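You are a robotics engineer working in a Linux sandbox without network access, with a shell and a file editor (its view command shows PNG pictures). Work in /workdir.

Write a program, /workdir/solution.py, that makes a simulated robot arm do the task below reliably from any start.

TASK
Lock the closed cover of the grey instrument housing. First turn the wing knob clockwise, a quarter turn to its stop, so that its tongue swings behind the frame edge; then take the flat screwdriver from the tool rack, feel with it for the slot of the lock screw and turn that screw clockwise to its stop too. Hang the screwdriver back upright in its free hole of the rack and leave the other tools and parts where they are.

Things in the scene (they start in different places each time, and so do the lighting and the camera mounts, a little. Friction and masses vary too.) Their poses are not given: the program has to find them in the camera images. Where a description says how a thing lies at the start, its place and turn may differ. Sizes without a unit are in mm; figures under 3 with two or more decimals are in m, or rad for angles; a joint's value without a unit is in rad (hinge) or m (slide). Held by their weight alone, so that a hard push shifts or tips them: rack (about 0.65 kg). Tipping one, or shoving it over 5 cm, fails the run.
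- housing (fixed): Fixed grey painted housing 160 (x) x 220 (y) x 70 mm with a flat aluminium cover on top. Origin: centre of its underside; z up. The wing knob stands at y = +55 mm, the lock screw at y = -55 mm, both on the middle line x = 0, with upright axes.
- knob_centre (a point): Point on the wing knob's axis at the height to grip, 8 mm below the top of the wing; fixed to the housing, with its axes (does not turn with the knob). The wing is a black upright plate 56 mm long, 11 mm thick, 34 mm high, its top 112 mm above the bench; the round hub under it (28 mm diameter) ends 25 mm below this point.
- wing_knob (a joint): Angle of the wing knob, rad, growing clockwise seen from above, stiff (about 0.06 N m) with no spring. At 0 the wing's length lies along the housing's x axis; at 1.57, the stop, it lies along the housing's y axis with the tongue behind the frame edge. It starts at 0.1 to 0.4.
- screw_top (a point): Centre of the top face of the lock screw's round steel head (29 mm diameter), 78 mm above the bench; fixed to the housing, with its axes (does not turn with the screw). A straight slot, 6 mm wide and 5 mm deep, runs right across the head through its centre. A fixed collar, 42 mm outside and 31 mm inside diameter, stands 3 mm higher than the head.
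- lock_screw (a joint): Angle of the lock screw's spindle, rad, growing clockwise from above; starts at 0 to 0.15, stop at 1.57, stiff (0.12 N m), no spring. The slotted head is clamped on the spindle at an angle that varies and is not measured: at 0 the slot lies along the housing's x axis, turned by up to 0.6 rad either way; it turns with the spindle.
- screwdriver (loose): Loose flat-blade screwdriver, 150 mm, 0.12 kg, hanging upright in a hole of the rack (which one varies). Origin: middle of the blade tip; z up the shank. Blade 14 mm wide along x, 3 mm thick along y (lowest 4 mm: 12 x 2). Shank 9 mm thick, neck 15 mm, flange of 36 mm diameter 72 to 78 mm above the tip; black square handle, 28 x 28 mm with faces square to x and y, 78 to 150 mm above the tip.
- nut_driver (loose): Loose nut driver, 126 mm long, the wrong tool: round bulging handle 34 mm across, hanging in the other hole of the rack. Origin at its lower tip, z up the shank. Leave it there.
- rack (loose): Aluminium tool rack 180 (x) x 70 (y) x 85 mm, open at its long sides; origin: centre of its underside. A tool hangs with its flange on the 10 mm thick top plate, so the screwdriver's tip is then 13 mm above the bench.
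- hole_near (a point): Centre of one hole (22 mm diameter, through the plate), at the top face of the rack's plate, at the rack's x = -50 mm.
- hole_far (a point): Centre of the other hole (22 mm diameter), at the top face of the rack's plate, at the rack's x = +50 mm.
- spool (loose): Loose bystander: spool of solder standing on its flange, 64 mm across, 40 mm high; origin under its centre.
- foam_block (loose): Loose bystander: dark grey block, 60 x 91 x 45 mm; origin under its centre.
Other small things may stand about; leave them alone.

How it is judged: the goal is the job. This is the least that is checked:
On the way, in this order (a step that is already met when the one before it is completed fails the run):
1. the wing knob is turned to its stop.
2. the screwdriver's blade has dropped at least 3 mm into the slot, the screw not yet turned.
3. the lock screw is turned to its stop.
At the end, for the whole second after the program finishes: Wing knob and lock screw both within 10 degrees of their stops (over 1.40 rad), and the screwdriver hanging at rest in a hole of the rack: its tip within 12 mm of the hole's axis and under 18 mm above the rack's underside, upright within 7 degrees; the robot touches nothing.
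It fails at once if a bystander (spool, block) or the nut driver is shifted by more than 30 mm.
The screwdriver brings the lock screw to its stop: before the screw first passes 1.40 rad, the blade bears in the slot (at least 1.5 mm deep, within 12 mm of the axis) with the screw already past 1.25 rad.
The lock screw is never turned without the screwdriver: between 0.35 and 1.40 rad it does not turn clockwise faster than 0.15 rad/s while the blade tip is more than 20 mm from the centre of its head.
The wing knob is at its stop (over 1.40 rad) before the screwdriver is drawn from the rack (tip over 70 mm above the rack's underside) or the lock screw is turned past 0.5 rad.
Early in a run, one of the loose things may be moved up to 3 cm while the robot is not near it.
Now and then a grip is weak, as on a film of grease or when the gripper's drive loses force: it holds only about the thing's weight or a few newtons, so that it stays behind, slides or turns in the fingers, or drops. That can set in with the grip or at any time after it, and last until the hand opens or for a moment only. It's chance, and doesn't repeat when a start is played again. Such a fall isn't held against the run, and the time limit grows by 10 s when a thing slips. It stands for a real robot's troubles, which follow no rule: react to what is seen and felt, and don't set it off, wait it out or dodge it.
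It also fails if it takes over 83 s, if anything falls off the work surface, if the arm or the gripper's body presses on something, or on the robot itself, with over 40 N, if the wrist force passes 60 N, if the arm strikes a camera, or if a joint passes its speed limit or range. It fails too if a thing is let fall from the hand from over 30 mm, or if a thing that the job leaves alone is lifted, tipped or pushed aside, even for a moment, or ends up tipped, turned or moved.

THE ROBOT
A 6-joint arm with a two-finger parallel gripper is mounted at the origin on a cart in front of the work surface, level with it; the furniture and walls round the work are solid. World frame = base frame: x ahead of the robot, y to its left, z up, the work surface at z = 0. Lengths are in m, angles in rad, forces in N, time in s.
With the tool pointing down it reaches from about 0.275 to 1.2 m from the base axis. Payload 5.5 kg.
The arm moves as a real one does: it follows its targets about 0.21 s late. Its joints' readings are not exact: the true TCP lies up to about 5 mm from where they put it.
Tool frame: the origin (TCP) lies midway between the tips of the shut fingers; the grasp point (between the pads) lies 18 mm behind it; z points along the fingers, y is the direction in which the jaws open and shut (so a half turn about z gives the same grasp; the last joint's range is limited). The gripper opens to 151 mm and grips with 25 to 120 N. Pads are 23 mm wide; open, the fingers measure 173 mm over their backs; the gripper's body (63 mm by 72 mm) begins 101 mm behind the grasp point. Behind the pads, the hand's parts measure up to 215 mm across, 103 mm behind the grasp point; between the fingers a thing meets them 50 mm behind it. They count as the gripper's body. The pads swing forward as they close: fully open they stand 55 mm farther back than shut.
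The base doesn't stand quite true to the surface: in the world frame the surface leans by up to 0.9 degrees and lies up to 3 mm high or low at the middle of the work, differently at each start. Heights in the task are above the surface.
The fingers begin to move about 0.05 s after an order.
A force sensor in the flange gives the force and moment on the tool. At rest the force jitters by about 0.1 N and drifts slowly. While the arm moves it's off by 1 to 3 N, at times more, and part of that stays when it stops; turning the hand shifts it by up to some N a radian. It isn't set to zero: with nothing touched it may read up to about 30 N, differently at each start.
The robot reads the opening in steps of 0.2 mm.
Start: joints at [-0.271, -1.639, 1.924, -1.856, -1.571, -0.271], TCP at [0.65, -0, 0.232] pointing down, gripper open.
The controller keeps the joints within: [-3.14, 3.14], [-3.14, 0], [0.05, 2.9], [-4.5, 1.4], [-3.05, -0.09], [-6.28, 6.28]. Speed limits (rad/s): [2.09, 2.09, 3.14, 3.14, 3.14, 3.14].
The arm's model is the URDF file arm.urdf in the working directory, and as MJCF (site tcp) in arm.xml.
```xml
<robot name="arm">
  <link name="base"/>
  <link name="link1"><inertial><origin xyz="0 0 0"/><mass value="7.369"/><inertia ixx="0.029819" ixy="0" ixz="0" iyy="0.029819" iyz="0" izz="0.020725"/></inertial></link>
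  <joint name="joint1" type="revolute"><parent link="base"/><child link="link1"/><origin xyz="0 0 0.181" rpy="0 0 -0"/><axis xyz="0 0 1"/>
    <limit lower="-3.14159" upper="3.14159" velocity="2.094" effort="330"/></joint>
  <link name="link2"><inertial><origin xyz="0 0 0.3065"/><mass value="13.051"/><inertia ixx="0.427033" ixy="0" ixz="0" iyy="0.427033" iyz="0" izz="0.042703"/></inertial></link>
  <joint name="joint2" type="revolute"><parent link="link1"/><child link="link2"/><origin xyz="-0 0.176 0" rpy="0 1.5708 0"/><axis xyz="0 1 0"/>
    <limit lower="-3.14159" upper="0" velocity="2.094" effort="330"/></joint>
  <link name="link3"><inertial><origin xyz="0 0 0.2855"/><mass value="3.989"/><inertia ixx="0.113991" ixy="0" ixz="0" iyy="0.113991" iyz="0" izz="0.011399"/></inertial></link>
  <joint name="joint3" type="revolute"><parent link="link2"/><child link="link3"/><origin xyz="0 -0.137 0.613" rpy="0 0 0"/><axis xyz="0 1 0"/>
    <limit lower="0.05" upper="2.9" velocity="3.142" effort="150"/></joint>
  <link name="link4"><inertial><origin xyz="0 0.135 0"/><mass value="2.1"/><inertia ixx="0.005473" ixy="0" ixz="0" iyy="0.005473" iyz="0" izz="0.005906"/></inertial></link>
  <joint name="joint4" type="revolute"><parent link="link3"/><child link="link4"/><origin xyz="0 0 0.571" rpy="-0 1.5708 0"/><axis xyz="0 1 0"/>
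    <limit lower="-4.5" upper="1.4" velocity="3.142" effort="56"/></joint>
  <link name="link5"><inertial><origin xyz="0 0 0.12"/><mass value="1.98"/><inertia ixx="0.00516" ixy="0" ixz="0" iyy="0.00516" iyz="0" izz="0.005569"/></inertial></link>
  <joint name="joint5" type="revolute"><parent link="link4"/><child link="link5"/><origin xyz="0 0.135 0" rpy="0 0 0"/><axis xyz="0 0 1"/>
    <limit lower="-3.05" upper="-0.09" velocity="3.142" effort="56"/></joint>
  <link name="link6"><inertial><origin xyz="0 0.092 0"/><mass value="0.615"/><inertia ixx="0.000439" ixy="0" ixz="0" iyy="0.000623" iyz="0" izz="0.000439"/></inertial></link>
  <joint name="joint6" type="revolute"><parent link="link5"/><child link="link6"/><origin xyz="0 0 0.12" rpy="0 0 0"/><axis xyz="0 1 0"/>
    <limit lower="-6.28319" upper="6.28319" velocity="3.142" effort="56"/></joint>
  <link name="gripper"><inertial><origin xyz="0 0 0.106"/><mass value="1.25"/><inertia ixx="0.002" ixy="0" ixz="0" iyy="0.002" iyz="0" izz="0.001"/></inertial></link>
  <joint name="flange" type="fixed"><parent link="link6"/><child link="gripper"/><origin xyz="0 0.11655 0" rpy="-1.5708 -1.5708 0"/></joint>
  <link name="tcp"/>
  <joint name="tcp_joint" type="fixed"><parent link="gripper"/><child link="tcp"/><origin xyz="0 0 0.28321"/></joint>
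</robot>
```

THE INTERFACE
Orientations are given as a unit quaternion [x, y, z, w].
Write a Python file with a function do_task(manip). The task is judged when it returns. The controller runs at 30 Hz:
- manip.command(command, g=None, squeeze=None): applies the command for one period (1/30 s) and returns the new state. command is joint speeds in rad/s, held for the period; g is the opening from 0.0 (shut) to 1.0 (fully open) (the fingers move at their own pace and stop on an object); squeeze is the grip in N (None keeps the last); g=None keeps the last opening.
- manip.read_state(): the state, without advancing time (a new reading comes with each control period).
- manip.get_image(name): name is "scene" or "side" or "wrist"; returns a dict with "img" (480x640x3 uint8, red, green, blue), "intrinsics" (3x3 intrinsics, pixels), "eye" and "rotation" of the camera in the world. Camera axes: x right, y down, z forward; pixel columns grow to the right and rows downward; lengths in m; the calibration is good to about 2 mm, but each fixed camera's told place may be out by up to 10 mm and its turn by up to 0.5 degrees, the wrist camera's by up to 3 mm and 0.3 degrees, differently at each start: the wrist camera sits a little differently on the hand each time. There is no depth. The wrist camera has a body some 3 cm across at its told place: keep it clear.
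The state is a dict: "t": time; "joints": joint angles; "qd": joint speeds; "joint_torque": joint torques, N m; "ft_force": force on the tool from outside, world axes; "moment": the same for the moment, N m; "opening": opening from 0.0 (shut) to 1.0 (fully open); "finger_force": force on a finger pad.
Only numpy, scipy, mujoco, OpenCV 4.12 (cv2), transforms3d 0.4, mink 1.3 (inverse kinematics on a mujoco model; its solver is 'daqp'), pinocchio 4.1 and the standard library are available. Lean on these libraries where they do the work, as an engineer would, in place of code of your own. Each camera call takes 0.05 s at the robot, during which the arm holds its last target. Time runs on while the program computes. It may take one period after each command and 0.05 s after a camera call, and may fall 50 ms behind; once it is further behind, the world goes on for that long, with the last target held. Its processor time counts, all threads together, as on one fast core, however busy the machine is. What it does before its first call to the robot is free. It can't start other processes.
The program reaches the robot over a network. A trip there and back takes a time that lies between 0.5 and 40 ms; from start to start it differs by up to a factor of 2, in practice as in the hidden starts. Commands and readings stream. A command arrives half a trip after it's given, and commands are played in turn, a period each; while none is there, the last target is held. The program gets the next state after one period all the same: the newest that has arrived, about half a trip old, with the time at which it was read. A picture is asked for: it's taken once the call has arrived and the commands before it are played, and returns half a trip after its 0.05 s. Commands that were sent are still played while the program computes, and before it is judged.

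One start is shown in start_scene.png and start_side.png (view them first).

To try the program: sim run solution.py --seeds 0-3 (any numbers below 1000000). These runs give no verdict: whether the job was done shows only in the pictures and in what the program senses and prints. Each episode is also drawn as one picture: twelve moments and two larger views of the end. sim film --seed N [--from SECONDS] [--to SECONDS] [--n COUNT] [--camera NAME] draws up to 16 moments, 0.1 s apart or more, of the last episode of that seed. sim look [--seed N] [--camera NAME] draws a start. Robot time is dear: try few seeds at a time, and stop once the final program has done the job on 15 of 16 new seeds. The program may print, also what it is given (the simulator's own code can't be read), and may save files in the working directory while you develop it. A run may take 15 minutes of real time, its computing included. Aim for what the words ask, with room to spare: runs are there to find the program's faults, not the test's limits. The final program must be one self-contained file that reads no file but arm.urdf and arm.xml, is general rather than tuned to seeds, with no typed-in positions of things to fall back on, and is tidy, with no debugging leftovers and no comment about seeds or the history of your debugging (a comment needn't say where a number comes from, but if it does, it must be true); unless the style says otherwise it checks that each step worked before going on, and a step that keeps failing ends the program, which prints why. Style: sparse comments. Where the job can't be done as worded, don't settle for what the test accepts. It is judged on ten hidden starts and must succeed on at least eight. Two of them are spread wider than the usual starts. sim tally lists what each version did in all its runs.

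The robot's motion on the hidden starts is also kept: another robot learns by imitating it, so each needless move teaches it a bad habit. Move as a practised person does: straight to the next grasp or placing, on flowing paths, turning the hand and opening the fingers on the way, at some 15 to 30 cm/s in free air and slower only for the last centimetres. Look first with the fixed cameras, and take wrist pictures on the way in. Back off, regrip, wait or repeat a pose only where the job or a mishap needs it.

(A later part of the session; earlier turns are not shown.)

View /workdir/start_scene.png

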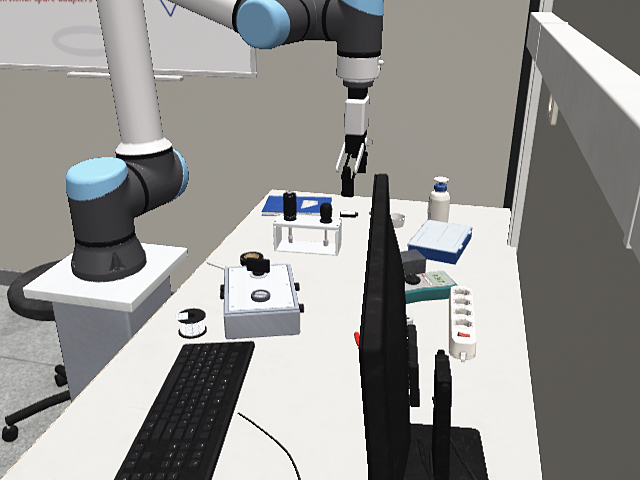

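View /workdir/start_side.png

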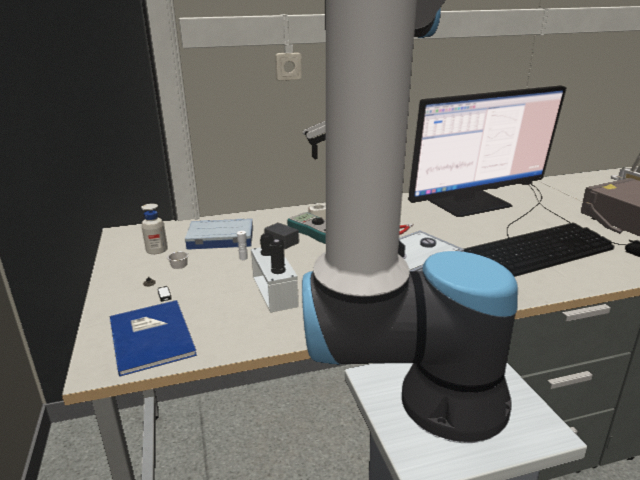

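```bash
cd /workdir; PYTHONPATH=dev python - <<'E'
from ed import Ed
import re
e=Ed()
e.between("        arm.aim(np.array([x, y, 0.165","        for _ in range(4):",'''        hover = np.array([x, y, 0.195, wrap(yaw, np.pi) - 0.25, 0, 0])
        arm.aim(hover, 0.7 + distance(hover, arm.pose) / 0.4)
        self.find_rack()
        arm.finish(0.55)
        arm.aim(raised(hover, -0.045), 1.0)
        arm.run(0.4)
''')
e.between("            arm.aim(self.over_knob(0.15)","            self.measure_turns(self.look(), wing=-0.8, slot=0)",'''            self.line_up(self.over_knob, KNOB_GRIP, 0.85)
            arm.run(0.3)
''')
e.rep("felt = arm.twist(","arm.twist(")
e.t=re.sub(r"^ *note\(.*\n","",e.t,flags=re.M)
e.save()
E
cat solution.py
```

```bash
cd /workdir; sed -n 300,740p solution.py
```

```text
"""Lock the housing's cover: turn the wing knob, then the lock screw with the screwdriver from the rack."""
import time
from itertools import islice
from types import SimpleNamespace

import cv2
import mujoco
import numpy as np
from scipy.ndimage import map_coordinates
from scipy.spatial.transform import Rotation

cv2.setNumThreads(1)

DT = 1 / 30
LAG, LEAD = 0.21, 0.10
CRUISE = 0.26
FULL_OPENING = 0.151
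JOINT_SPEED = 0.85 * np.array([2.09, 2.09, 3.14, 3.14, 3.14, 3.14])
DOWNWARD = np.diag([1.0, -1.0, -1.0])

# The housing's frame is put on the knob's axis, the rack's on the screwdriver's hole with x towards the other hole.
SCREW = np.array([0, -0.11, 0])
COVER_TOP = 0.070
SCREW_TOP = 0.078
PLATE_TOP = 0.085
HANGING_TIP = 0.013
KNOB_GRIP = 0.089
HANDLE_GRIP = 0.091
HANDLE_SQUEEZE = 70
PAD_CENTRE = 0.018
CARRY_HEIGHT = 0.142
BLADE_PLAY = 0.36
SLANTED_GRIP = 1.25


class Failure(Exception):
    pass


class Slipped(Exception):
    pass


class Dropped(Exception):
    pass


# Geometry

def turn(vector):
    return cv2.Rodrigues(np.array(vector, float))[0]


def rot_z(angle):
    return turn([0, 0, angle])


def wrap(angle, period):
    return (angle + period / 2) % period - period / 2


def distance(a, b):
    return np.hypot(a[0] - b[0], a[1] - b[1])


def lattice(xs, ys, zs):
    return np.stack(np.meshgrid(xs, ys, zs, indexing="ij"), -1).reshape(-1, 3).astype(float)


def ring(x, y, z, radius, n):
    a = np.arange(n) * 2 * np.pi / n
    return np.c_[x + radius * np.cos(a), y + radius * np.sin(a), np.full(n, z)]


def box(length, width, *heights):
    return lattice([-length / 2, length / 2], [-width / 2, width / 2], heights)


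def drum(radius, *heights):
    return np.concatenate([ring(0, 0, z, radius, 24) for z in heights])


def place(poses, points):
    """The points at each of many (x, y, yaw) poses."""
    c, s = np.cos(poses[:, 2:]), np.sin(poses[:, 2:])
    x, y, z = points.T
    return np.stack([poses[:, :1] + c * x - s * y, poses[:, 1:2] + s * x + c * y, 0 * c + z], -1)


def standing(pose, lean, points):
    return pose[:3] + points @ (turn([*lean, 0]) @ rot_z(pose[3])).T


def outward(a, b):
    d = b - a
    return np.c_[d[:, 1], -d[:, 0]] / np.maximum(np.hypot(*d.T), 1e-9)[:, None]


# Finding things: patterns of points, each group with the range of tones it should show

BLACK, NOT_BLACK, GREY, BRIGHT = (-1, 0.25), (0.3, 9), (0.1, 0.65), (0.72, 9)
COVER_PATTERN = [
    (BLACK, lattice([0], [0], [0.080, 0.090, 0.100, 0.109])),
    (BRIGHT, ring(0, 0, 0.071, 0.037, 12)),
    (GREY, ring(0, 0, 0.080, 0.019, 12) + SCREW),
    (BRIGHT, ring(0, 0, 0.071, 0.036, 12) + SCREW),
    (BRIGHT, lattice([-0.062, 0.062], np.linspace(-0.145, 0.035, 6), [0.071])),
]
HOUSING_FROM_SIDE = COVER_PATTERN + [(GREY, lattice(np.linspace(-0.06, 0.06, 5), [-0.165], [0.01, 0.055]))]
HOUSING_FROM_ABOVE = COVER_PATTERN + [
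    (BLACK, ring(0, 0, 0.078, 0.011, 8)),
    (GREY, lattice([-0.073, 0.073], np.linspace(-0.145, 0.035, 6), [0.070])),
]
RACK_FROM_SIDE = [
    (BLACK, lattice([0], [0], [0.088, 0.103, 0.118, 0.133, 0.146])),
    (BRIGHT, ring(0, 0, PLATE_TOP, 0.028, 12)),
    (BLACK, np.r_[ring(0, 0, 0.090, 0.012, 6), ring(0, 0, 0.146, 0.009, 6)]),
    (BLACK, np.r_[ring(0.1, 0, 0.090, 0.012, 6), ring(0.1, 0, 0.12, 0.010, 6)]),
    (BRIGHT, ring(0.1, 0, PLATE_TOP, 0.028, 12)),
    (NOT_BLACK, ring(0.1, 0, 0.155, 0.008, 6)),
    (BRIGHT, lattice([0.035, 0.05, 0.065], [-0.022, 0, 0.022], [PLATE_TOP])),
    (NOT_BLACK, lattice(np.linspace(-0.03, 0.13, 7), [-0.03, 0.03], [0.05])),
]
RACK_FROM_ABOVE = [
    ((-1, 0.35), ring(0, 0, 0.163, 0.0105, 8)),
    ((0.55, 9), ring(0, 0, 0.163, 0.003, 5)),
    ((-1, 0.35), ring(0, 0, 0.09, 0.013, 8)),
    ((-1, 0.35), ring(0.1, 0, 0.09, 0.013, 8)),
    (BRIGHT, lattice([-0.028, 0.03, 0.05, 0.07], [-0.028, 0.028], [PLATE_TOP])),
    ((-1, 0.65), lattice([-0.037, -0.035, 0.135, 0.137], [-0.025, -0.023, 0.023, 0.025], [PLATE_TOP])),
]
DRIVER_LYING = [
    ((-1, 0.35), ring(0, 0, 0.02, 0.009, 6)),
    ((0.4, 9), ring(0, 0, 0.016, 0.024, 12)),
    ((-1, 0.35), lattice([-0.025, -0.012, 0.012, 0.025, 0.037], [-0.009, 0.009], [0.02])),
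    ((0.4, 9), lattice(np.linspace(-0.02, 0.035, 4), [-0.023, 0.023], [0.016])),
    ((-1, 0.35), np.r_[lattice([-0.034], [-0.015, 0.015], [0.018]), lattice([-0.042, -0.046], [0], [0.018])]),
    ((0.4, 9), lattice([-0.047, -0.06, 0.05], [-0.012, 0.012], [0.018])),
]
DRIVER_IN_HAND = [
    ((-1, 0.35), ring(0, 0, 0.150, 0.009, 10)),
    ((0.5, 9), ring(0, 0, 0.150, 0.0045, 8)),
    ((-1, 0.35), ring(0, 0, 0.074, 0.0155, 12)[[0, 1, -1]]),
    (NOT_BLACK, ring(0, 0, 0.072, 0.0205, 12)[[1, -1]]),
]
BLADE_CORNER = lattice([0.004, 0.005], np.linspace(-0.004, 0.004, 17), [0])
# Axis, dark points and light points of the parts that turn.
TURNING = dict(
    wing=(0, lattice([-0.024, -0.018, 0.018, 0.024], [-0.003, 0, 0.003], [0.082, 0.108]), box(0.048, 0.022, 0.082, 0.108)),
    slot=(SCREW, lattice(np.linspace(-0.011, 0.011, 9), [-0.002, 0, 0.002], [SCREW_TOP]),
          lattice(np.linspace(-0.009, 0.009, 5), [-0.006, 0.006], [SCREW_TOP])),
)


class View:
    def __init__(self, shot):
        self.rgb = shot["img"]
        K = np.array(shot["intrinsics"], float)
        self.focal, self.centre = K.diagonal()[:2], K[:2, 2]
        self.eye = np.array(shot["eye"], float)
        self.R = Rotation.from_quat(shot["rotation"]).as_matrix()
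        r, g, b = cv2.split(self.rgb)
        value = cv2.max(cv2.max(r, g), b).astype(np.float32)
        black, white = np.percentile(value[::8, ::8], [3, 90]).astype(np.float32)
        self.tone = (value - black) / (white - black)
        self.light = (value / white) ** 2
        self.clear = np.zeros(value.shape, np.uint8)
        self.clear[4:-4, 4:-4] = 1
        self.calibration = np.zeros(6), np.zeros(2)

    def project(self, points, calibration=None):
        error, lens = calibration or self.calibration
        c = (points - self.eye - self.R @ error[:3]) @ (self.R @ turn(error[3:]))
        n = c[..., :2] / np.maximum(c[..., 2:], 1e-3)
        if lens.any():
            n *= 1 + lens[0] + lens[1] * np.minimum(n[..., :1] ** 2 + n[..., 1:] ** 2, 1)
        return n * self.focal + self.centre

    def hide(self, points):
        cv2.fillConvexPoly(self.clear, cv2.convexHull(self.project(points).astype(np.int32)), 0)

    def read(self, image, uv):
        u, v = np.moveaxis(np.rint(uv).astype(int), -1, 0)
        return image[v.clip(0, image.shape[0] - 1), u.clip(0, image.shape[1] - 1)]

    def likeness(self, poses, pattern, put=place):
        score = 0
        for (low, high), points in pattern:
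            uv = self.project(put(poses, points))
            tone = self.read(self.tone, uv)
            match = np.clip(np.minimum(tone - low, high - tone) / 0.1 + 1, 0, 1)
            score = score + np.where(self.read(self.clear, uv), match, 0.5).mean(1)
        return score / len(pattern)

    def candidates(self, pattern, centre, reach, step, pause=lambda: None):
        """Yields places (x, y, yaw) of a pattern with their scores. Its first two groups do not depend on the yaw."""
        def ranked(poses, groups):
            scores = []
            for chunk in np.array_split(poses, 1 + len(poses) * sum(len(p) for _, p in groups) // 100000):
                scores.append(self.likeness(chunk, groups))
                pause()
            return poses[np.argsort(-np.concatenate(scores))]

        span = np.arange(-reach, reach, step)
        spots = lattice(centre[0] + span, centre[1] + span, [0])
        spots = ranked(ranked(spots, pattern[:1])[:len(spots) // 4], pattern[:2])[:30 + len(spots) // 300]
        left = ranked((spots[:, None] + lattice([0], [0], np.arange(-np.pi, np.pi, 0.1))).reshape(-1, 3), pattern)
        while len(left):
            near = np.linalg.norm((left - left[0])[:, :2], axis=1) < 0.06
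            poses, left = left[near], left[~near]
            for size, count in ((0.003, 4), (0.0015, 2), (0.0007, 1)):
                d = np.arange(-2, 3) * size
                poses = ranked((poses[:count, None] + lattice(d, d, 12 * d)).reshape(-1, 3), pattern)
            scores = self.likeness(poses, pattern)
            yield poses[scores >= scores[0] - 0.005].mean(0), scores[0]

    def search(self, *args):
        return next(self.candidates(*args))

    def best_turn(self, to_world, dark, light):
        """Yaw, up to a half turn, at which the dark points are darkest against the light ones."""
        poses = lattice([0], [0], np.arange(0, np.pi, 0.02))

        def mean_tone(points):
            uv = self.project(to_world(place(poses, points)))
            return np.average(self.read(self.tone, uv).clip(0, 0.7), 1, self.read(self.clear, uv) + 0.01)

        weight = np.exp((mean_tone(light) - 2 * mean_tone(dark)) * 30)
        return np.angle(weight @ np.exp(2j * poses[:, 2])) / 2


# Measuring things: convex parts as (shade against the background, layer, points). Parts of a layer hide each other's edges.

DARK, LIGHT, UNSEEN = 1, -1, 0
COVER = box(0.1352, 0.1953, 0.070) + SCREW / 2
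WING = box(0.0546, 0.0106, 0.078, 0.1097)
HUB = drum(0.0137, 0.072, 0.079)
COLLAR = drum(0.0206, 0.070, 0.081) + SCREW
SLOT = box(0.024, 0.006, SCREW_TOP)
SLOT_ENDS = box(0.028, 0.002, SCREW_TOP)
PLATE_SCREWS = [ring(x, y, PLATE_TOP + 0.0005, 0.0031, 10) for x in (-0.0359, 0.1359) for y in (-0.024, 0.024)]
FLANGE = drum(0.0178, 0.072, 0.078)
HANDLE = box(0.025, 0.025, 0.078, 0.140)
CROWN = np.r_[box(0.0283, 0.0283, 0.1443), box(0.0262, 0.0262, 0.147)]
CAP = drum(0.006, 0.1506)
NECK = drum(0.0075, 0.045, 0.072)


def points_of(parts):
    return np.concatenate([points for _, _, points in parts])


def cover_parts(s):
    parts = [(LIGHT, 0, COVER), (DARK, 1, COLLAR)]
    return parts, standing(s.housing, s.lean, points_of(parts))


def housing_parts(s):
    slot = rot_z(s.slot[0]).T
    parts = [(LIGHT, 0, COVER), (DARK, 1, WING @ rot_z(s.wing[0]).T), (DARK, 1, HUB), (DARK, 2, COLLAR),
             (DARK, 3, SLOT @ slot + SCREW), (UNSEEN, 3, SLOT_ENDS @ slot + SCREW)]
    return parts, standing(s.housing, s.lean, points_of(parts))


def rack_parts(s):
    parts = [(DARK, 0, p) for p in PLATE_SCREWS]
    return parts, standing(s.rack, s.lean, np.concatenate(PLATE_SCREWS))


DRIVER_PARTS = [(DARK, 0, FLANGE), (UNSEEN, 0, HANDLE), (UNSEEN, 0, NECK), (DARK, 0, CROWN), (LIGHT, 1, CAP)]
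ROUND_PARTS = [(DARK, 0, FLANGE), (UNSEEN, 0, np.r_[drum(0.014, 0.078), drum(0.02, 0.147)]), (LIGHT, 1, CAP)]
SILHOUETTE = [(DARK, 0, FLANGE), (DARK, 0, np.r_[HANDLE, CROWN * [0.97, 0.97, 1]])]


def hanging_parts(s, driver=DRIVER_PARTS):
    parts, points = rack_parts(s)
    in_rack = points_of(driver) @ rot_z(s.hanging[2]).T + [*s.hanging[:2], HANGING_TIP]
    return parts + driver, np.r_[points, standing(s.rack, s.lean, in_rack)]


# Lying on its flange and the end of its handle, with the place to grip over the origin and the handle along x.
LYING_AXES = turn([0, np.pi / 2 + 0.055, 0])
LYING_TIP = [0, 0, 0.016] - LYING_AXES[:, 2] * (HANDLE_GRIP + PAD_CENTRE)


def lying_parts(s):
    parts = [(DARK, 0, FLANGE), (DARK, 0, box(0.0265, 0.0265, 0.078, 0.149)), (UNSEEN, 0, NECK)]
    return parts, standing(s.lying, s.lean, points_of(parts) @ LYING_AXES.T + LYING_TIP)


def in_hand(held, points):
    """Points of the screwdriver in the upright hand frame; held is (x, y, slide out, swing about the jaws' axis)."""
    return (points - [0, 0, HANDLE_GRIP + PAD_CENTRE + held[2]]) @ turn([0, held[3], 0]).T + [*held[:2], PAD_CENTRE]


def held_parts(s):
    return DRIVER_PARTS, s.view.tcp + in_hand(s.held, points_of(DRIVER_PARTS)) @ s.view.hand.T


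class Estimate:
    """Kalman filter over the poses of the things and the wrist camera's errors, fed with outlines in wrist pictures."""

    SPREAD = dict(
        mount=[0.002, 0.002, 0.0001] + [0.003] * 3, lens=[0.003, 0.01], shake=[0.0002] * 3 + [0.0005] * 3, lean=[0.01] * 2,
        housing=[0.02, 0.02, 0.006, 0.2], wing=[0.3], slot=[0.3],
        rack=[0.02, 0.02, 0.004, 0.2], hanging=[0.0015, 0.0015, 0.3], held=[0.0004, 0.0002, 0.003, 0.02],
        lying=[0.01, 0.01, 0.001, 0.2],
    )

    def __init__(self):
        ends = np.cumsum([len(v) for v in self.SPREAD.values()])
        self.index = {k: slice(end - len(v), end) for (k, v), end in zip(self.SPREAD.items(), ends)}
        self.x = np.zeros(ends[-1])
        self.cov = np.diag(np.concatenate(list(self.SPREAD.values())) ** 2)

    def __getattr__(self, name):
        return self.x[self.index[name]].copy()

    def reset(self, name, value, scale=1):
        i = self.index[name]
        self.x[i] = value
        self.cov[i, :] = self.cov[:, i] = 0
        self.cov[i, i] = np.diag(np.square(np.multiply(self.SPREAD[name], scale)))

    def pixels(self, view, model, x):
        s = SimpleNamespace(view=view, **{k: x[i] for k, i in self.index.items()})
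        parts, points = model(s)
        return parts, view.project(points, (s.mount + s.shake, s.lens))

    def copy(self):
        other = Estimate()
        other.x, other.cov = self.x.copy(), self.cov.copy()
        return other

    def fit(self, view, model, pause):
        """Take in a picture, provided that enough of the model's outline is found in it."""
        shake, enough = (0.5, 0.4) if model is held_parts else (1 + view.speed / 0.04, 0.6)
        self.reset("shake", 0, shake)
        x, prior = self.x.copy(), np.linalg.inv(self.cov)
        parts, uv = self.pixels(view, model, x)
        slope = np.stack([self.pixels(view, model, x + d)[1] - uv for d in np.eye(len(x)) * 1e-6], -1) / 1e-6
        for reach in (8, 5, 3, 2):
            pause()
            mix, normal = outline(view, parts, uv)
            seen, found = find_edges(view, mix @ uv, normal, reach)
            J = np.einsum("na,nak->nk", normal, np.tensordot(mix, slope, 1))
            for _ in range(3):
                r = ((seen - mix @ uv) * normal).sum(1)
                weighted = J.T * (found / (1 + (r / (0.2 * reach)) ** 2) / 0.6 ** 2)
                information = prior + weighted @ J
                x = x + np.linalg.solve(information, weighted @ r + prior @ (self.x - x))
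                uv = self.pixels(view, model, x)[1]
        good = (found & (abs(r) < 1)).sum() >= enough * max(len(r), 12)
        if good:
            self.x, self.cov = x, np.linalg.inv(information)
            view.calibration = self.mount + self.shake, self.lens
        return good


def outline(view, parts, uv):
    """Visible outline samples, as weights on the corners uv, and their normals from dark to light."""
    start, hulls, rows = 0, [], []
    for k, (shade, layer, points) in enumerate(parts):
        hull = start + cv2.convexHull(uv[start:start + len(points)].astype(np.float32), returnPoints=False)[:, 0]
        after = np.roll(hull, -1)
        hulls.append((layer, hull, after))
        start += len(points)
        if shade != UNSEEN:
            counts = np.clip(np.hypot(*(uv[after] - uv[hull]).T) / 4, 1, 20).astype(int)
            rows += [(i, j, 0.1 + 0.8 * (m + 0.5) / n, shade, layer, k) for i, j, n in zip(hull, after, counts) for m in range(n)]
< truncated lines 371-781 >
...ver, -0.045), 1.0)
        arm.run(0.4)
        for _ in range(4):
            if self.measure_housing(self.look()):
                return
            arm.run(0.15)
        raise Failure("the wrist camera does not find the housing")

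    def lock_knob(self):
        arm, est = self.arm, self.est
        for _ in range(4):
            self.line_up(self.over_knob, KNOB_GRIP, 0.85)
            arm.run(0.3)
            self.measure_turns(self.look(), wing=-0.8, slot=0)
            arm.aim(self.over_knob(KNOB_GRIP))
            arm.open(0.026)
            arm.arrive()
            rest = arm.load(3)
            if 0.005 < arm.close(40) < 0.016:
                arm.twist(wrap(est.housing[3], np.pi) - np.pi / 2, 0.265, 0, rest)
            est.reset("wing", est.wing)
            arm.open(0.052)
            arm.run(0.1)
            arm.aim(raised(arm.pose, 0.065), 0.7)
            arm.run(0.35)
            if self.measure_turns(self.look(), wing=-0.8) and est.wing[0] < -1.5:
                return
            print("the knob is short of its stop: turning it again")
            arm.finish(0.2)
        raise Failure("the wing knob does not reach its stop")

    def approach_rack(self):
        arm = self.arm
        if self.rack_in_scene and distance(self.est.housing, self.housing_in_scene) < 0.05:
            self.rack_near[:2] = self.rack_near[:2] + self.est.housing[:2] - self.housing_in_scene[:2]
        x, y, yaw = self.rack_near
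        heading = wrap(yaw, np.pi) - 0.3
        along = rot_z(heading)[:, 0]
        hover = np.r_[[x, y, 0.235] - 0.045 * along, heading, self.est.lean]
        arm.aim(np.r_[arm.goal()[:2], hover[2], arm.goal()[3:]], 0.7)
        arm.run(0.1)
        seconds = arm.aim(np.r_[arm.goal()[:3], hover[3:]], 0.45 + abs(heading - arm.pose[3]) / 1.9)
        arm.aim(hover, max(seconds + 0.1, 0.4 + distance(hover, arm.pose) / CRUISE))
        arm.finish(0.45)
        arm.aim(hover + np.r_[0.035 * along - [0, 0, 0.03], 0, 0, 0], 1.0)
        arm.run(0.25)
        if self.measure_hanging(self.look(), 0.15):
            return
        # From farther back the fingers hide none of the rack.
        arm.aim(hover + np.r_[0.05 * rot_z(yaw)[:, 0] - 0.08 * along, 0, 0, 0])
        for early in (0.3, 0):
            arm.finish(early)
            if self.measure_hanging(self.look(), 0.18):
                return
        raise Failure("the wrist camera does not find the screwdriver in the rack")

    def hold(self, grip):
        self.est.reset("held", grip)
        self.guide_tip()
        self.arm.carrying, self.arm.weak, self.grip_in_doubt = True, False, False

    def grip_driver(self, tip):
        arm = self.arm
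        if not 0.022 < arm.close(HANDLE_SQUEEZE) < 0.031:
            raise Dropped
        p, R = arm.fk(arm.state["joints"])
        x, _, z = R.T @ (tip - p)
        self.hold([x, 0, -z - HANDLE_GRIP, 0])

    def take_driver(self):
        arm = self.arm
        grip = HANGING_TIP + HANDLE_GRIP
        self.rack_near = self.est.rack[[0, 1, 3]]
        self.blade_turn = 0
        above = self.over_handle(0.19)
        seconds = arm.aim(np.r_[above[:3], arm.goal()[3:]])
        arm.aim(above)
        arm.run(seconds - 0.4)
        arm.aim(self.over_handle(grip), 1.0)
        arm.run(0.35)
        self.measure_handle(self.look())
        arm.aim(self.over_handle(grip))
        arm.open(0.044)
        arm.arrive()
        self.grip_driver(self.over_handle(HANGING_TIP)[:3])

    def renew_grip(self):
        """The screwdriver rests in the rack or the slot, fenced by the fingers. Gives the load with nothing touched."""
        arm = self.arm
        print("renewing the grip")
        tip = arm.actual()
        arm.open(0.036)
        arm.run(0.2)
        if abs(self.est.held[2]) > 0.005:
            arm.aim(raised(tip, -self.est.held[2]))
            arm.arrive()
        rest = arm.load()
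        self.grip_driver(tip[:3])
        self.measure_held(self.look())
        return rest

    def lift(self, over, seconds):
        """Start straight up to the carrying height and see, after some seconds, that the screwdriver comes along."""
        arm = self.arm
        arm.aim(raised(arm.goal(), over(CARRY_HEIGHT)[2] - arm.goal()[2]), 1.0)
        arm.run(seconds)
        view = self.look()
        if self.measure_held(view) > 0.005:
            raise Slipped
        return view

    def draw_driver(self):
        if self.grip_in_doubt:
            self.seat_driver()
            self.renew_grip()
        view = self.lift(self.over_hole, 0.6)
        self.blade_turn = -np.pi / 2 if self.blade_is_crosswise(view) else 0
        self.guide_tip()

    def carry(self, over, height):
        """Carry the tip across to a place and start down towards height."""
        arm = self.arm
        if distance(arm.goal(), over(0)) > 0.02:
            if arm.goal()[2] < over(CARRY_HEIGHT - 0.015)[2]:
                arm.aim(np.r_[arm.goal()[:2], over(CARRY_HEIGHT)[2], arm.goal()[3:]])
                arm.finish(0.3)
            arm.aim(over(CARRY_HEIGHT))
            arm.finish(0.45)
        if self.height(over) > height:
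            arm.aim(over(height), 0.55 + (arm.goal()[2] - over(height)[2]) / 0.2)
            arm.finish(0.35)

    def line_up(self, over, height, seconds):
        """Bring the tip over a place, then start it down to height."""
        arm = self.arm
        arm.aim(over(arm.goal()[2] - over(0)[2]))
        arm.finish(0.4)
        if arm.goal()[2] > over(height)[2]:
            arm.aim(over(height), seconds)

    def measure_slot(self, view):
        est = self.est
        if not self.screw_moved:
            self.measure_turns(self.past_driver(view), slot=0)
            self.slot_at_start = est.slot[0]
        else:
            est.reset("slot", est.slot)
            self.measure_turns(self.past_driver(view), slot=self.slot_at_start - 0.8)

    def feel_for_slot(self):
        """Lower the blade until it touches. Gives whether it is in the slot, and the load without contact."""
        arm = self.arm
        floor = self.over_slot(SCREW_TOP - 0.010)[2]
        felt, rest = False, arm.load()
        if self.depth() < 0.0025:
            view = self.look()
            self.measure_held(view)
            self.measure_slot(view)
            self.line_up(self.over_slot, SCREW_TOP + 0.003, 0.55)
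            felt, rest = arm.touch_down(floor)
            if not felt or self.grip_in_doubt:
                self.measure_held(self.look())
        if (not felt or self.grip_in_doubt) and self.depth() > 0.001:
            rest = self.renew_grip()
            arm.touch_down(floor, rest)
        return self.depth() > 0.0025 or self.grope(floor, rest), rest

    def grope(self, floor, rest):
        """The blade stands on the head: slide and turn it under light pressure until it sinks in or catches."""
        arm = self.arm
        start, depth = arm.pose.copy(), self.depth()
        for across, angle, seconds in ((0.004, 0, 1), (-0.004, 0, 2), (0, -0.5, 1.2), (0, 1.8, 4)):
            arm.aim(np.r_[start[:2] + across * rot_z(start[3])[:2, 1], arm.pose[2], start[3] + angle, start[4:]], seconds)
            while len(arm.plan):
                load = arm.load() - rest
                caught = abs(arm.load()[5] - arm.load(15)[5]) > 0.07 or np.hypot(*load[3:5]) > 3.5
                if caught or self.depth() > depth + 0.001:
                    arm.halt()
                    arm.pose = arm.actual()
                    arm.touch_down(floor, rest)
                    self.blade_turn += np.round((self.over_slot(0)[3] - arm.pose[3]) / (np.pi / 2)) * np.pi / 2
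                    self.guide_tip()
                    return self.depth() > 0
                arm.pose[2] += np.clip((load[2] - 7) * 0.0003, -0.003, 0.003) * DT
                arm.tick()
        return False

    def lock_screw(self):
        arm, est = self.arm, self.est
        for _ in range(3):
            self.carry(self.over_slot, SCREW_TOP + 0.02)
            inside, rest = self.feel_for_slot()
            if inside and not self.screw_stopped:
                end = wrap(est.housing[3], np.pi) + self.slot_at_start - 1.55 - BLADE_PLAY
                self.screw_moved = True
                self.screw_stopped = arm.twist(end, 0.375, 4, rest)
                arm.aim(arm.pose + [0, 0, 0, 0.2, 0, 0], 0.35)
                arm.run(0.15)
            self.measure_slot(self.lift(self.over_slot, 0.55))
            self.screw_locked = self.screw_stopped = self.screw_stopped and 1.36 < self.slot_at_start - est.slot[0] < 1.75
            if self.screw_locked:
                return
            print("the screw is short of its stop: setting the blade in again")
            arm.halt()
            arm.run(0.2)
        raise Failure("the lock screw does not reach its stop")

    def seat_driver(self):
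        arm, est = self.arm, self.est
        for _ in range(3):
            if self.height(self.over_hole) < HANGING_TIP + 0.002:
                return
            view = self.look()
            self.measure_held(view)
            est.reset("rack", est.rack, [0.1, 0.1, 0.3, 0.1])
            self.fit(self.past_driver(view), rack_parts)
            self.line_up(self.over_hole, HANGING_TIP + 0.003, 0.4 + self.height(self.over_hole) / 0.15)
            felt, _ = arm.touch_down(self.over_hole(HANGING_TIP - 0.008)[2])
            if not felt or self.height(self.over_hole) > HANGING_TIP + 0.005:
                self.measure_held(self.look())
            gap = self.height(self.over_hole) - HANGING_TIP
            if gap < 0.005 and (felt or arm.weak or gap > -0.004):
                return
            print("the screwdriver misses its seat: lifting it again")
            arm.aim(self.over_hole(PLATE_TOP + 0.02))
            arm.finish()
        raise Failure("the screwdriver does not go into its hole")

    def let_go(self):
        """Open and withdraw to above the rack. Gives whether the screwdriver hangs there."""
        arm = self.arm
        arm.open(0.052)
        arm.guide()
        arm.run(0.15)
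        if np.hypot(*arm.pose[4:]) > 0.8:
            arm.aim(raised(arm.pose, 0.05) + [0, 0, 0.07, 0, 0, 0], 0.9)
            arm.finish(0.3)
            arm.aim(self.over_handle(0.21))
        else:
            arm.aim(self.over_hole(max(0.2, self.height(self.over_hole))), 0.8)
        arm.finish()
        return any(self.measure_hanging(self.look(), 0.04) for _ in range(2))

    def find_fallen(self):
        arm = self.arm
        x, y = arm.pose[:2]
        for offset in (-0.05, -0.17, 0.1):
            arm.aim(np.r_[max(x + offset, 0.3), y, 0.3, 0, self.est.lean])
            for _ in range(2):
                arm.finish(-0.5)
                if self.measure_lying(self.look()):
                    return
        raise Failure("the screwdriver has fallen and is not to be found")

    def pick_up_fallen(self):
        """Grip the lying screwdriver at a slant, which lets the hand stand it upright over its hole."""
        arm, est = self.arm, self.est
        grip = np.array([-0.003, 0, 0, SLANTED_GRIP])

        def over_fallen(height):
            axes = turn([*est.lean, 0]) @ rot_z(est.lying[3]) @ LYING_AXES
            return hand_for(grip, standing(est.lying, est.lean, LYING_TIP + [0, 0, height]), axes, 0.9)

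        arm.open(0.046)
        arm.aim(over_fallen(0.17))
        arm.finish(0.1)
        if not self.measure_lying(self.look()):
            raise Failure("the fallen screwdriver is not where it seemed to be")
        arm.aim(over_fallen(0.17))
        arm.aim(over_fallen(0.012), 2.0)
        arm.touch_down(over_fallen(0.008)[2])
        arm.arrive()
        if self.height(over_fallen) > 0.016 or not 0.022 < arm.close(HANDLE_SQUEEZE) < 0.031:
            raise Failure("the fingers do not get round the fallen screwdriver")
        p, R = arm.fk(arm.state["joints"])
        x, _, z = R.T @ (standing(est.lying, est.lean, LYING_TIP) - p)
        length = (PAD_CENTRE - z) / np.cos(SLANTED_GRIP)
        grip[[0, 2]] = x + length * np.sin(SLANTED_GRIP), length - HANDLE_GRIP - PAD_CENTRE
        self.blade_turn = 0
        self.hold(grip)
        if np.all(abs((arm.pose[:3] - est.rack[:3]) @ rot_z(est.rack[3]) - [0.05, 0, 0])[:2] < [0.1, 0.045]):
            # The tip lies under the rack's plate: draw it out before lifting.
            arm.aim(raised(arm.pose, 0.06) + [0, 0, 0.015, 0, 0, 0], 1.0)
            arm.finish()

    def stand_upright(self):
        """With a slanted grip the hand comes to lie across the rack, on the housing's side."""
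        arm, est = self.arm, self.est
        side = np.sign(est.rack[1] - est.housing[1])
        upright = self.at(est.rack, [0, 0, CARRY_HEIGHT], wrap(est.rack[3], np.pi) + side * (np.pi / 2 + 0.3))
        arm.guide()
        arm.aim(np.r_[arm.pose[:2], 0.3, arm.pose[3:]])
        arm.finish(0.4)
        arm.aim(hand_for(est.held, upright[:3] + [0, 0, 0.03], rotation_of(upright), upright[3]), 3.5)
        arm.finish()
        self.guide_tip()

    def hang_driver(self):
        self.carry(self.over_hole, PLATE_TOP + 0.025)
        self.seat_driver()
        if not self.let_go():
            raise Dropped

    def after_slip(self):
        print("the grip on the screwdriver has changed")
        self.grip_in_doubt = True
        self.arm.run(0.2)
        self.measure_held(self.look())

    def after_drop(self):
        arm = self.arm
        print("the screwdriver is not in the hand")
        arm.guide()
        arm.open(0.052)
        if distance(arm.pose, self.est.rack) < 0.04 and self.let_go():
            return
        self.find_fallen()
        self.pick_up_fallen()

    def use_driver(self):
        """Goes on from wherever the screwdriver is."""
        arm = self.arm
        if arm.carrying and self.est.held[3] > 1:
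            self.stand_upright()
            self.hang_driver()
        if not self.screw_locked:
            if not arm.carrying:
                self.take_driver()
            if distance(arm.pose, self.est.rack) < 0.02:
                self.draw_driver()
            self.lock_screw()
        if arm.carrying:
            self.hang_driver()

    def run(self):
        self.find_housing()
        self.approach_knob()
        self.lock_knob()
        self.approach_rack()
        steps = [self.use_driver]
        for _ in range(10):
            try:
                for step in steps:
                    step()
                return
            except Slipped:
                steps = [self.after_slip, self.use_driver]
            except Dropped:
                steps = [self.after_drop, self.use_driver]
            self.arm.halt()
        raise Failure("the screwdriver keeps slipping in the fingers")


def do_task(manip):
    try:
        Job(manip).run()
        print("done: knob and screw are at their stops and the screwdriver hangs in the rack")
    except Failure as reason:
        print("stopped:", reason)
```

```text
class Estimate:
    """Kalman filter over the poses of the things and the wrist camera's errors, fed with outlines in wrist pictures."""

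    SPREAD = dict(
        mount=[0.002, 0.002, 0.0001] + [0.003] * 3, lens=[0.003, 0.01], shake=[0.0002] * 3 + [0.0005] * 3, lean=[0.01] * 2,
        housing=[0.02, 0.02, 0.006, 0.2], wing=[0.3], slot=[0.3],
        rack=[0.02, 0.02, 0.004, 0.2], hanging=[0.0015, 0.0015, 0.3], held=[0.0004, 0.0002, 0.003, 0.02],
        lying=[0.01, 0.01, 0.001, 0.2],
    )

    def __init__(self):
        ends = np.cumsum([len(v) for v in self.SPREAD.values()])
        self.index = {k: slice(end - len(v), end) for (k, v), end in zip(self.SPREAD.items(), ends)}
        self.x = np.zeros(ends[-1])
        self.cov = np.diag(np.concatenate(list(self.SPREAD.values())) ** 2)

    def __getattr__(self, name):
        return self.x[self.index[name]].copy()

    def reset(self, name, value, scale=1):
        i = self.index[name]
        self.x[i] = value
        self.cov[i, :] = self.cov[:, i] = 0
        self.cov[i, i] = np.diag(np.square(np.multiply(self.SPREAD[name], scale)))

    def pixels(self, view, model, x):
        s = SimpleNamespace(view=view, **{k: x[i] for k, i in self.index.items()})
        parts, points = model(s)
        return parts, view.project(points, (s.mount + s.shake, s.lens))

    def copy(self):
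        other = Estimate()
        other.x, other.cov = self.x.copy(), self.cov.copy()
        return other

    def fit(self, view, model, pause):
        """Take in a picture, provided that enough of the model's outline is found in it."""
        shake, enough = (0.5, 0.4) if model is held_parts else (1 + view.speed / 0.04, 0.6)
        self.reset("shake", 0, shake)
        x, prior = self.x.copy(), np.linalg.inv(self.cov)
        parts, uv = self.pixels(view, model, x)
        slope = np.stack([self.pixels(view, model, x + d)[1] - uv for d in np.eye(len(x)) * 1e-6], -1) / 1e-6
        for reach in (8, 5, 3, 2):
            pause()
            mix, normal = outline(view, parts, uv)
            seen, found = find_edges(view, mix @ uv, normal, reach)
            J = np.einsum("na,nak->nk", normal, np.tensordot(mix, slope, 1))
            for _ in range(3):
                r = ((seen - mix @ uv) * normal).sum(1)
                weighted = J.T * (found / (1 + (r / (0.2 * reach)) ** 2) / 0.6 ** 2)
                information = prior + weighted @ J
                x = x + np.linalg.solve(information, weighted @ r + prior @ (self.x - x))
                uv = self.pixels(view, model, x)[1]
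        good = (found & (abs(r) < 1)).sum() >= enough * max(len(r), 12)
        if good:
            self.x, self.cov = x, np.linalg.inv(information)
            view.calibration = self.mount + self.shake, self.lens
        return good


def outline(view, parts, uv):
    """Visible outline samples, as weights on the corners uv, and their normals from dark to light."""
    start, hulls, rows = 0, [], []
    for k, (shade, layer, points) in enumerate(parts):
        hull = start + cv2.convexHull(uv[start:start + len(points)].astype(np.float32), returnPoints=False)[:, 0]
        after = np.roll(hull, -1)
        hulls.append((layer, hull, after))
        start += len(points)
        if shade != UNSEEN:
            counts = np.clip(np.hypot(*(uv[after] - uv[hull]).T) / 4, 1, 20).astype(int)
            rows += [(i, j, 0.1 + 0.8 * (m + 0.5) / n, shade, layer, k) for i, j, n in zip(hull, after, counts) for m in range(n)]
    i, j, t, shade, layer, part = map(np.array, zip(*rows))
    mix = np.zeros((len(t), len(uv)))
    mix[np.arange(len(t)), i], mix[np.arange(len(t)), j] = 1 - t, t
    at = mix @ uv
    keep = view.read(view.clear, at) > 0
    for k, (own_layer, hull, after) in enumerate(hulls):
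        sides = outward(uv[hull], uv[after])
        keep &= (layer != own_layer) | (part == k) | ((at @ sides.T - (uv[hull] * sides).sum(1)).max(1) > 1.5)
    return mix[keep], (outward(uv[i], uv[j]) * shade[:, None])[keep]


def find_edges(view, at, normal, reach):
    steps = np.arange(-reach - 1, reach + 1.1, 0.5)
    line = at[:, None] + steps[:, None] * normal[:, None]
    profile = map_coordinates(view.light, [line[..., 1], line[..., 0]], order=1, mode="nearest")
    rise = profile[:, 4:] - profile[:, :-4]
    peak = rise[:, 1:-1].argmax(1) + 1
    a, b, c = (rise[np.arange(len(peak)), peak + d] for d in (-1, 0, 1))
    shift = steps[peak + 2] + np.clip(0.25 * (a - c) / np.minimum(a - 2 * b + c, -1e-6), -0.5, 0.5)
    return at + shift[:, None] * normal, (b > 0.04) & (b >= a) & (b >= c)


# Moving. A pose is (x, y, z, yaw, lean about x, lean about y); the hand's frame is taken upright, z away from the fingertips.

def rotation_of(pose):
    return turn([*pose[4:], 0]) @ rot_z(pose[3])


def pose_of(p, R, yaw_near):
    axis = np.cross([0, 0, 1], R[:, 2])
    sine = np.linalg.norm(axis)
    lean = axis * np.arctan2(sine, R[2, 2]) / max(sine, 1e-12)
    x, y, _ = turn(-lean) @ R[:, 0]
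    return np.r_[p, yaw_near + wrap(np.arctan2(y, x) - yaw_near, 2 * np.pi), lean[:2]]


def raised(pose, height):
    return pose + np.r_[rotation_of(pose)[:, 2] * height, 0, 0, 0]


def hand_for(held, tip, axes, yaw_near):
    hand = axes @ turn([0, -held[3], 0])
    return pose_of(tip - hand @ in_hand(held, np.zeros(3)), hand, yaw_near)


class Arm:
    """Guides a frame fixed to the hand along overlapping smooth strokes."""

    def __init__(self, manip):
        self.model = mujoco.MjModel.from_xml_path("arm.xml")
        self.data = mujoco.MjData(self.model)
        self.manip = manip
        self.state = manip.read_state()
        self.q = self.start = np.array(self.state["joints"])
        self.point, self.axes = np.zeros(3), np.eye(3)
        self.pose = pose_of(*self.fk(self.q), 0)
        self.plan = np.zeros((0, 6))
        self.g = self.squeeze = None
        self.carrying = self.weak = False
        self.loads = []
        self.ticked = time.process_time()

    def fk(self, q):
        self.data.qpos[:] = q
        mujoco.mj_kinematics(self.model, self.data)
        return self.data.site_xpos[0].copy(), self.data.site_xmat[0].reshape(3, 3) @ DOWNWARD

    def ik(self, pose, q):
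        hand, J = rotation_of(pose) @ self.axes.T, np.zeros((6, 6))
        for _ in range(2):
            p, R = self.fk(q)
            mujoco.mj_comPos(self.model, self.data)
            mujoco.mj_jacSite(self.model, self.data, J[:3], J[3:], 0)
            error = np.r_[pose[:3] - hand @ self.point - p, Rotation.from_matrix(hand @ R.T).as_rotvec()]
            q = q + np.linalg.solve(J, error)
        return q

    def links(self):
        """Hulls round the base, the shoulder and the upper arm as they stood at the start."""
        self.fk(self.start)
        joints = self.data.xpos[:4]
        return [(np.array([a, b])[:, None] + drum(0.09, -0.08, 0.08)).reshape(-1, 3) for a, b in zip(joints, joints[1:])]

    def pose_at(self, q):
        p, R = self.fk(q)
        return pose_of(p + R @ self.point, R @ self.axes, self.pose[3])

    def actual(self):
        return self.pose_at(self.state["joints"])

    def guide(self, point=np.zeros(3), axes=np.eye(3)):
        self.point, self.axes = point, axes
        self.pose[3] = self.q[0] - self.q[5]
        self.pose = self.pose_at(self.q)

    def width(self):
        return self.state["opening"] * FULL_OPENING

    def load(self, periods=2):
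        return np.mean(self.loads[-periods:], 0)

    def goal(self):
        return self.pose + self.plan.sum(0)

    def aim(self, pose, seconds=None):
        change = pose - self.goal()
        seconds = seconds or 0.4 + max(np.linalg.norm(change[:3]) / CRUISE, np.linalg.norm(change[3:]) / 1.6)
        n = round(seconds / DT)
        t = (np.arange(n) + 0.5) * DT
        pace = np.r_[np.sin(np.pi / 2 * np.clip(np.minimum(t, t[::-1]) / min(0.5, n * DT / 2), 0, 1)) ** 2, 0]
        pace = (pace + LEAD / DT * np.diff(pace, prepend=0)) / pace.sum()
        self.plan = np.pad(self.plan, ((0, max(0, n + 1 - len(self.plan))), (0, 0)))
        self.plan[:n + 1] += pace[:, None] * change
        return seconds

    def halt(self):
        self.plan = self.plan[:0]

    def tick(self):
        self.pose, self.plan = self.pose + self.plan[:1].sum(0), self.plan[1:]
        speed = (self.ik(self.pose, self.q) - self.q) / DT
        speed /= max(1, np.max(abs(speed) / JOINT_SPEED))
        self.q = self.q + speed * DT
        self.state = self.manip.command(speed, self.g, self.squeeze)
        self.loads.append(np.r_[self.state["ft_force"], self.state["moment"]])
        self.ticked = time.process_time()
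        if self.carrying and self.width() < 0.015:
            self.carrying = False
            raise Dropped
        if self.carrying and self.weak != (self.state["finger_force"] < 0.7 * HANDLE_SQUEEZE):
            self.weak = not self.weak
            raise Slipped

    def keep_going(self):
        """Called during long computations, so that the motion flows on."""
        if time.process_time() - self.ticked > DT / 2:
            self.tick()

    def run(self, seconds):
        for _ in range(round(seconds / DT)):
            self.tick()

    def finish(self, early=0.0):
        self.run(len(self.plan) * DT - early)

    def arrive(self):
        self.finish()
        for _ in range(15):
            if np.linalg.norm((self.pose - self.actual())[:3]) < 0.0006:
                break
            self.tick()

    def open(self, width):
        self.g, self.carrying = width / FULL_OPENING, False

    def close(self, squeeze):
        self.g, self.squeeze = 0.0, squeeze
        widths = []
        while len(widths) < 60 and (len(widths) < 7 or widths[-3] - widths[-1] > 0.0003):
            self.tick()
            widths.append(self.width())
        return widths[-1]

    def give_way(self, load, lever, press):
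        """Yield to side forces, read from the moments, and keep pressing down lightly."""
        side = np.array([-load[4], load[3]]) / lever
        self.pose[:2] += np.clip((side - side.clip(-1, 1)) * 0.0003, -0.01, 0.01) * DT
        self.pose[2] += np.clip((load[2] - press) * 0.0001, -0.003, 0.003) * DT

    def touch_down(self, floor, rest=None):
        """Follow the plan, then creep on down until contact or the height floor. Gives whether it touched, and the load before."""
        free = self.load(6) if rest is None else rest
        while self.pose[2] > floor or len(self.plan):
            creeping = self.actual()[2] - self.pose[2] < 0.0025 and not len(self.plan)
            if creeping and rest is None:
                rest = free = np.median(self.loads[-5:], 0)
            if self.load(1)[2] - free[2] > (3.5 if creeping else 8):
                self.halt()
                self.pose[2] = self.actual()[2]
                self.run(3 * DT)
                if self.load(1)[2] - free[2] > 2.5:
                    return True, free
            if len(self.plan) < 5:
                self.pose[2] -= 0.009 * DT
            self.tick()
        return False, free

    def twist(self, end, lever, press, rest):
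        """Turn clockwise to the stop, expected at the yaw end. Gives False if the fingers are prised apart or the turn jams early."""
        width, rate, yaws, torques = self.width(), 0, [], []
        while True:
            load, yaw = self.load() - rest, self.actual()[3]
            yaws.append(-yaw)
            torques.append(load[5])
            # The torque reading drifts as the hand turns, so the stop is told by a steep rise.
            rise = load[5] - np.interp(-yaw - np.linspace(0.05, 0.11, 5), np.maximum.accumulate(yaws), torques).mean()
            at_stop = yaw < end + 0.12 and (rise > 0.08 or load[2] > press + 10) or yaw < end - 0.35
            if at_stop or load[5] > 1 or self.width() > width + 0.004:
                self.pose[3] = yaw
                return at_stop
            rate = min(rate + 5 * DT, np.clip(5 * (self.pose[3] - end), 0.3, 1.4))
            self.pose[3] -= rate * DT
            self.give_way(load, lever, press)
            self.tick()


class Job:
    def __init__(self, manip):
        self.manip, self.est, self.arm = manip, Estimate(), Arm(manip)
        self.scene, self.side, wrist = (View(manip.get_image(name)) for name in ("scene", "side", "wrist"))
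        p, R = self.arm.fk(self.arm.q)
        self.hand_in_camera = wrist.R.T @ (p - wrist.eye), wrist.R.T @ R
        self.overview = self.with_hand(wrist)
        self.housing_near = self.housing_in_scene = self.rack_near = self.rack_in_scene = self.slot_at_start = None
        self.blade_turn = 0
        self.grip_in_doubt = self.screw_moved = self.screw_stopped = self.screw_locked = False

    # Looking

    def with_hand(self, view):
        p, R = self.hand_in_camera
        view.tcp, view.hand = view.eye + view.R @ p, view.R @ R
        view.calibration = self.est.mount, self.est.lens
        half = self.arm.width() / 2
        back = 0.0793 - np.sqrt(0.0793 ** 2 - half ** 2)
        finger = np.r_[lattice([-0.014, 0.014], [half - 0.002, half + 0.014], [back - 0.002, back + 0.04]),
                       lattice([-0.02, 0.02], [half + 0.04], [back + 0.045]),
                       lattice([-0.02, 0.02], [0.012, 0.045], [0.125])]
        for part in (finger, finger * [1, -1, 1], box(0.03, 0.09, 0.128, 0.19)):
            view.hide(view.tcp + part @ view.hand.T)
        behind = self.arm.pose - self.arm.actual()
        view.speed = (np.linalg.norm(behind[:3]) + 0.08 * np.linalg.norm(behind[3:])) / LAG
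        return view

    def past_driver(self, view):
        for part in (np.r_[FLANGE, CROWN] * [1.15, 1.15, 1], drum(0.0085, 0, 0.072)):
            view.hide(view.tcp + in_hand(self.est.held, part) @ view.hand.T)
        return view

    def look(self):
        return self.with_hand(View(self.manip.get_image("wrist")))

    def fit(self, view, model):
        return self.est.fit(view, model, self.arm.keep_going)

    def find_housing(self):
        middle = self.arm.pose[:2]
        self.housing_in_scene, score = self.scene.search(HOUSING_FROM_SIDE, middle, 0.4, 0.007)
        from_above, score_above = self.overview.search(HOUSING_FROM_ABOVE, middle, 0.3, 0.006)
        if max(score, score_above) < 0.8:
            raise Failure("the housing is not to be seen")
        agree = distance(from_above, self.housing_in_scene) < 0.04
        self.housing_near = from_above if agree or score_above > min(score - 0.05, 0.85) else self.housing_in_scene

    def find_rack(self):
        arm = self.arm
        for link in arm.links():
            self.side.hide(link)
        housing = place(self.housing_near[None], SCREW[None] / 2)[0, 0]
        slack = np.arange(-0.05, 0.051, 0.005)
        found = []
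        for view, other in ((self.scene, self.side), (self.side, self.scene)):
            for pose, score in islice(view.candidates(RACK_FROM_SIDE, self.housing_near, 0.6, 0.007, arm.keep_going), 4):
                if distance(pose, housing) > 0.13 and score > 0.8:
                    second = other.likeness(pose + lattice(slack, slack, [0]), RACK_FROM_SIDE).max()
                    found.append((score + max(second - 0.75, 0) / 2, view is self.scene, *pose))
            if found and max(found)[0] > 0.9:
                break
        if not found:
            raise Failure("the rack is not to be seen")
        _, self.rack_in_scene, *self.rack_near = max(found)

    def measure_housing(self, view):
        (x, y, yaw), _ = view.search(HOUSING_FROM_ABOVE, self.housing_near, 0.07, 0.003, self.arm.keep_going)
        self.est.reset("housing", [x, y, 0, yaw])
        return self.measure_turns(view, wing=-0.8, slot=0)

    def measure_turns(self, view, **near):
        """Fit the fixed parts first, then seek the named angles afresh within a quarter turn of the values given."""
        est, trial = self.est, self.est.copy()
        if not trial.fit(view, cover_parts, self.arm.keep_going):
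            return False
        for name, middle in near.items():
            axis, dark, light = TURNING[name]
            yaw = view.best_turn(lambda points: standing(trial.housing, trial.lean, points + axis), dark, light)
            angle = middle + wrap(yaw - middle, np.pi)
            if abs(angle - getattr(est, name)[0]) > 0.15:
                est.reset(name, angle)
        return self.fit(view, housing_parts)

    def measure_hanging(self, view, reach):
        est = self.est
        (x, y, yaw), score = view.search(RACK_FROM_ABOVE, self.rack_near, reach, 0.003, self.arm.keep_going)
        if score < 0.75:
            return False
        est.reset("rack", [x, y, self.bench_height(x, y), yaw])
        est.reset("hanging", 0)
        return self.measure_handle(view)

    def measure_handle(self, view):
        """Fit the round parts first, then take the turn of the square handle whose silhouette matches best."""
        est, trial = self.est, self.est.copy()
        if not trial.fit(view, lambda s: hanging_parts(s, ROUND_PARTS), self.arm.keep_going):
            return False
        darkness = (0.5 - view.tone).clip(-0.15, 0.15) * view.clear

        def match(angle):
            trial.x[trial.index["hanging"]][2] = angle
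            parts, uv = trial.pixels(view, lambda s: hanging_parts(s, SILHOUETTE), trial.x)
            mask = np.zeros_like(view.clear)
            for corners in np.split(uv, np.cumsum([len(points) for _, _, points in parts[:-1]])):
                cv2.fillConvexPoly(mask, cv2.convexHull(np.int32(corners * 16)), 1, shift=4)
            return cv2.mean(darkness, mask)[0] * cv2.countNonZero(mask)

        angle = max(est.hanging[2].clip(-0.15, 0.15) + np.arange(-np.pi / 4, np.pi / 4, 0.06), key=match)
        est.reset("hanging", [*est.hanging[:2], angle])
        return self.fit(view, hanging_parts)

    def measure_held(self, view):
        """Find the screwdriver in the fingers and guide its tip from now on. Gives how far the tip has shifted."""
        est = self.est
        if est.held[3] > 1:
            return 0
        est.reset("shake", 0)
        before, expected = est.held, est.pixels(view, held_parts, est.x)[1]

        def put(grips, points):
            return view.tcp + np.array([in_hand(grip, points) for grip in grips]) @ view.hand.T

        grip, doubt = before, 1
        if view.likeness([before], DRIVER_IN_HAND[:3], put)[0] < 0.9:
            grips = np.array([[*before[:2], slide, swing] for slide in np.arange(-0.012, 0.055, 0.003)
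                              for swing in np.arange(-0.6, 0.61, 0.04)])
            grip = grips[np.argmax(view.likeness(grips, DRIVER_IN_HAND, put) - 0.05 * abs(grips[:, 3]))]
            doubt = [5, 1, 3, 5]
        est.reset("held", grip, doubt)
        self.fit(view, held_parts)
        moved = abs(est.pixels(view, held_parts, est.x)[1] - expected)[:, 1].max()
        if moved < 2.5:
            est.reset("held", before)
        self.guide_tip()
        return np.linalg.norm(in_hand(est.held, np.zeros(3)) - in_hand(before, np.zeros(3)))

    def measure_lying(self, view):
        est = self.est
        view.hide(standing(est.rack, est.lean, drum(0.025, PLATE_TOP, 0.14) + [0.1, 0, 0]))
        found = []
        for level in (0, COVER_TOP):
            z = self.bench_height(*view.eye[:2]) + level
            pattern = [(tones, points + [0, 0, z]) for tones, points in DRIVER_LYING]
            for (x, y, yaw), score in islice(view.candidates(pattern, view.eye, 0.36, 0.004, self.arm.keep_going), 3):
                on_cover = np.all(abs(([x, y, 0] - est.housing[:3]) @ rot_z(est.housing[3]) - SCREW / 2)[:2] < [0.08, 0.11])
                if score > 0.8 and on_cover == (level > 0):
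                    found.append((score, x, y, self.bench_height(x, y) + level, yaw))
        for _, *pose in sorted(found, reverse=True):
            est.reset("lying", pose)
            if self.fit(view, lying_parts):
                return True
        return False

    def guide_tip(self):
        held = self.est.held
        self.arm.guide(in_hand(held, np.zeros(3)), turn([0, held[3], 0]) @ rot_z(self.blade_turn))

    def blade_is_crosswise(self, view):
        """A blade that lies along the pads shows a corner past the flange."""
        _, uv = self.est.pixels(view, lambda s: (None, view.tcp + in_hand(s.held, BLADE_CORNER) @ view.hand.T), self.est.x)
        tones = view.read(view.tone, uv)
        return tones.min() > max(0.6, 0.85 * np.median(tones))
```

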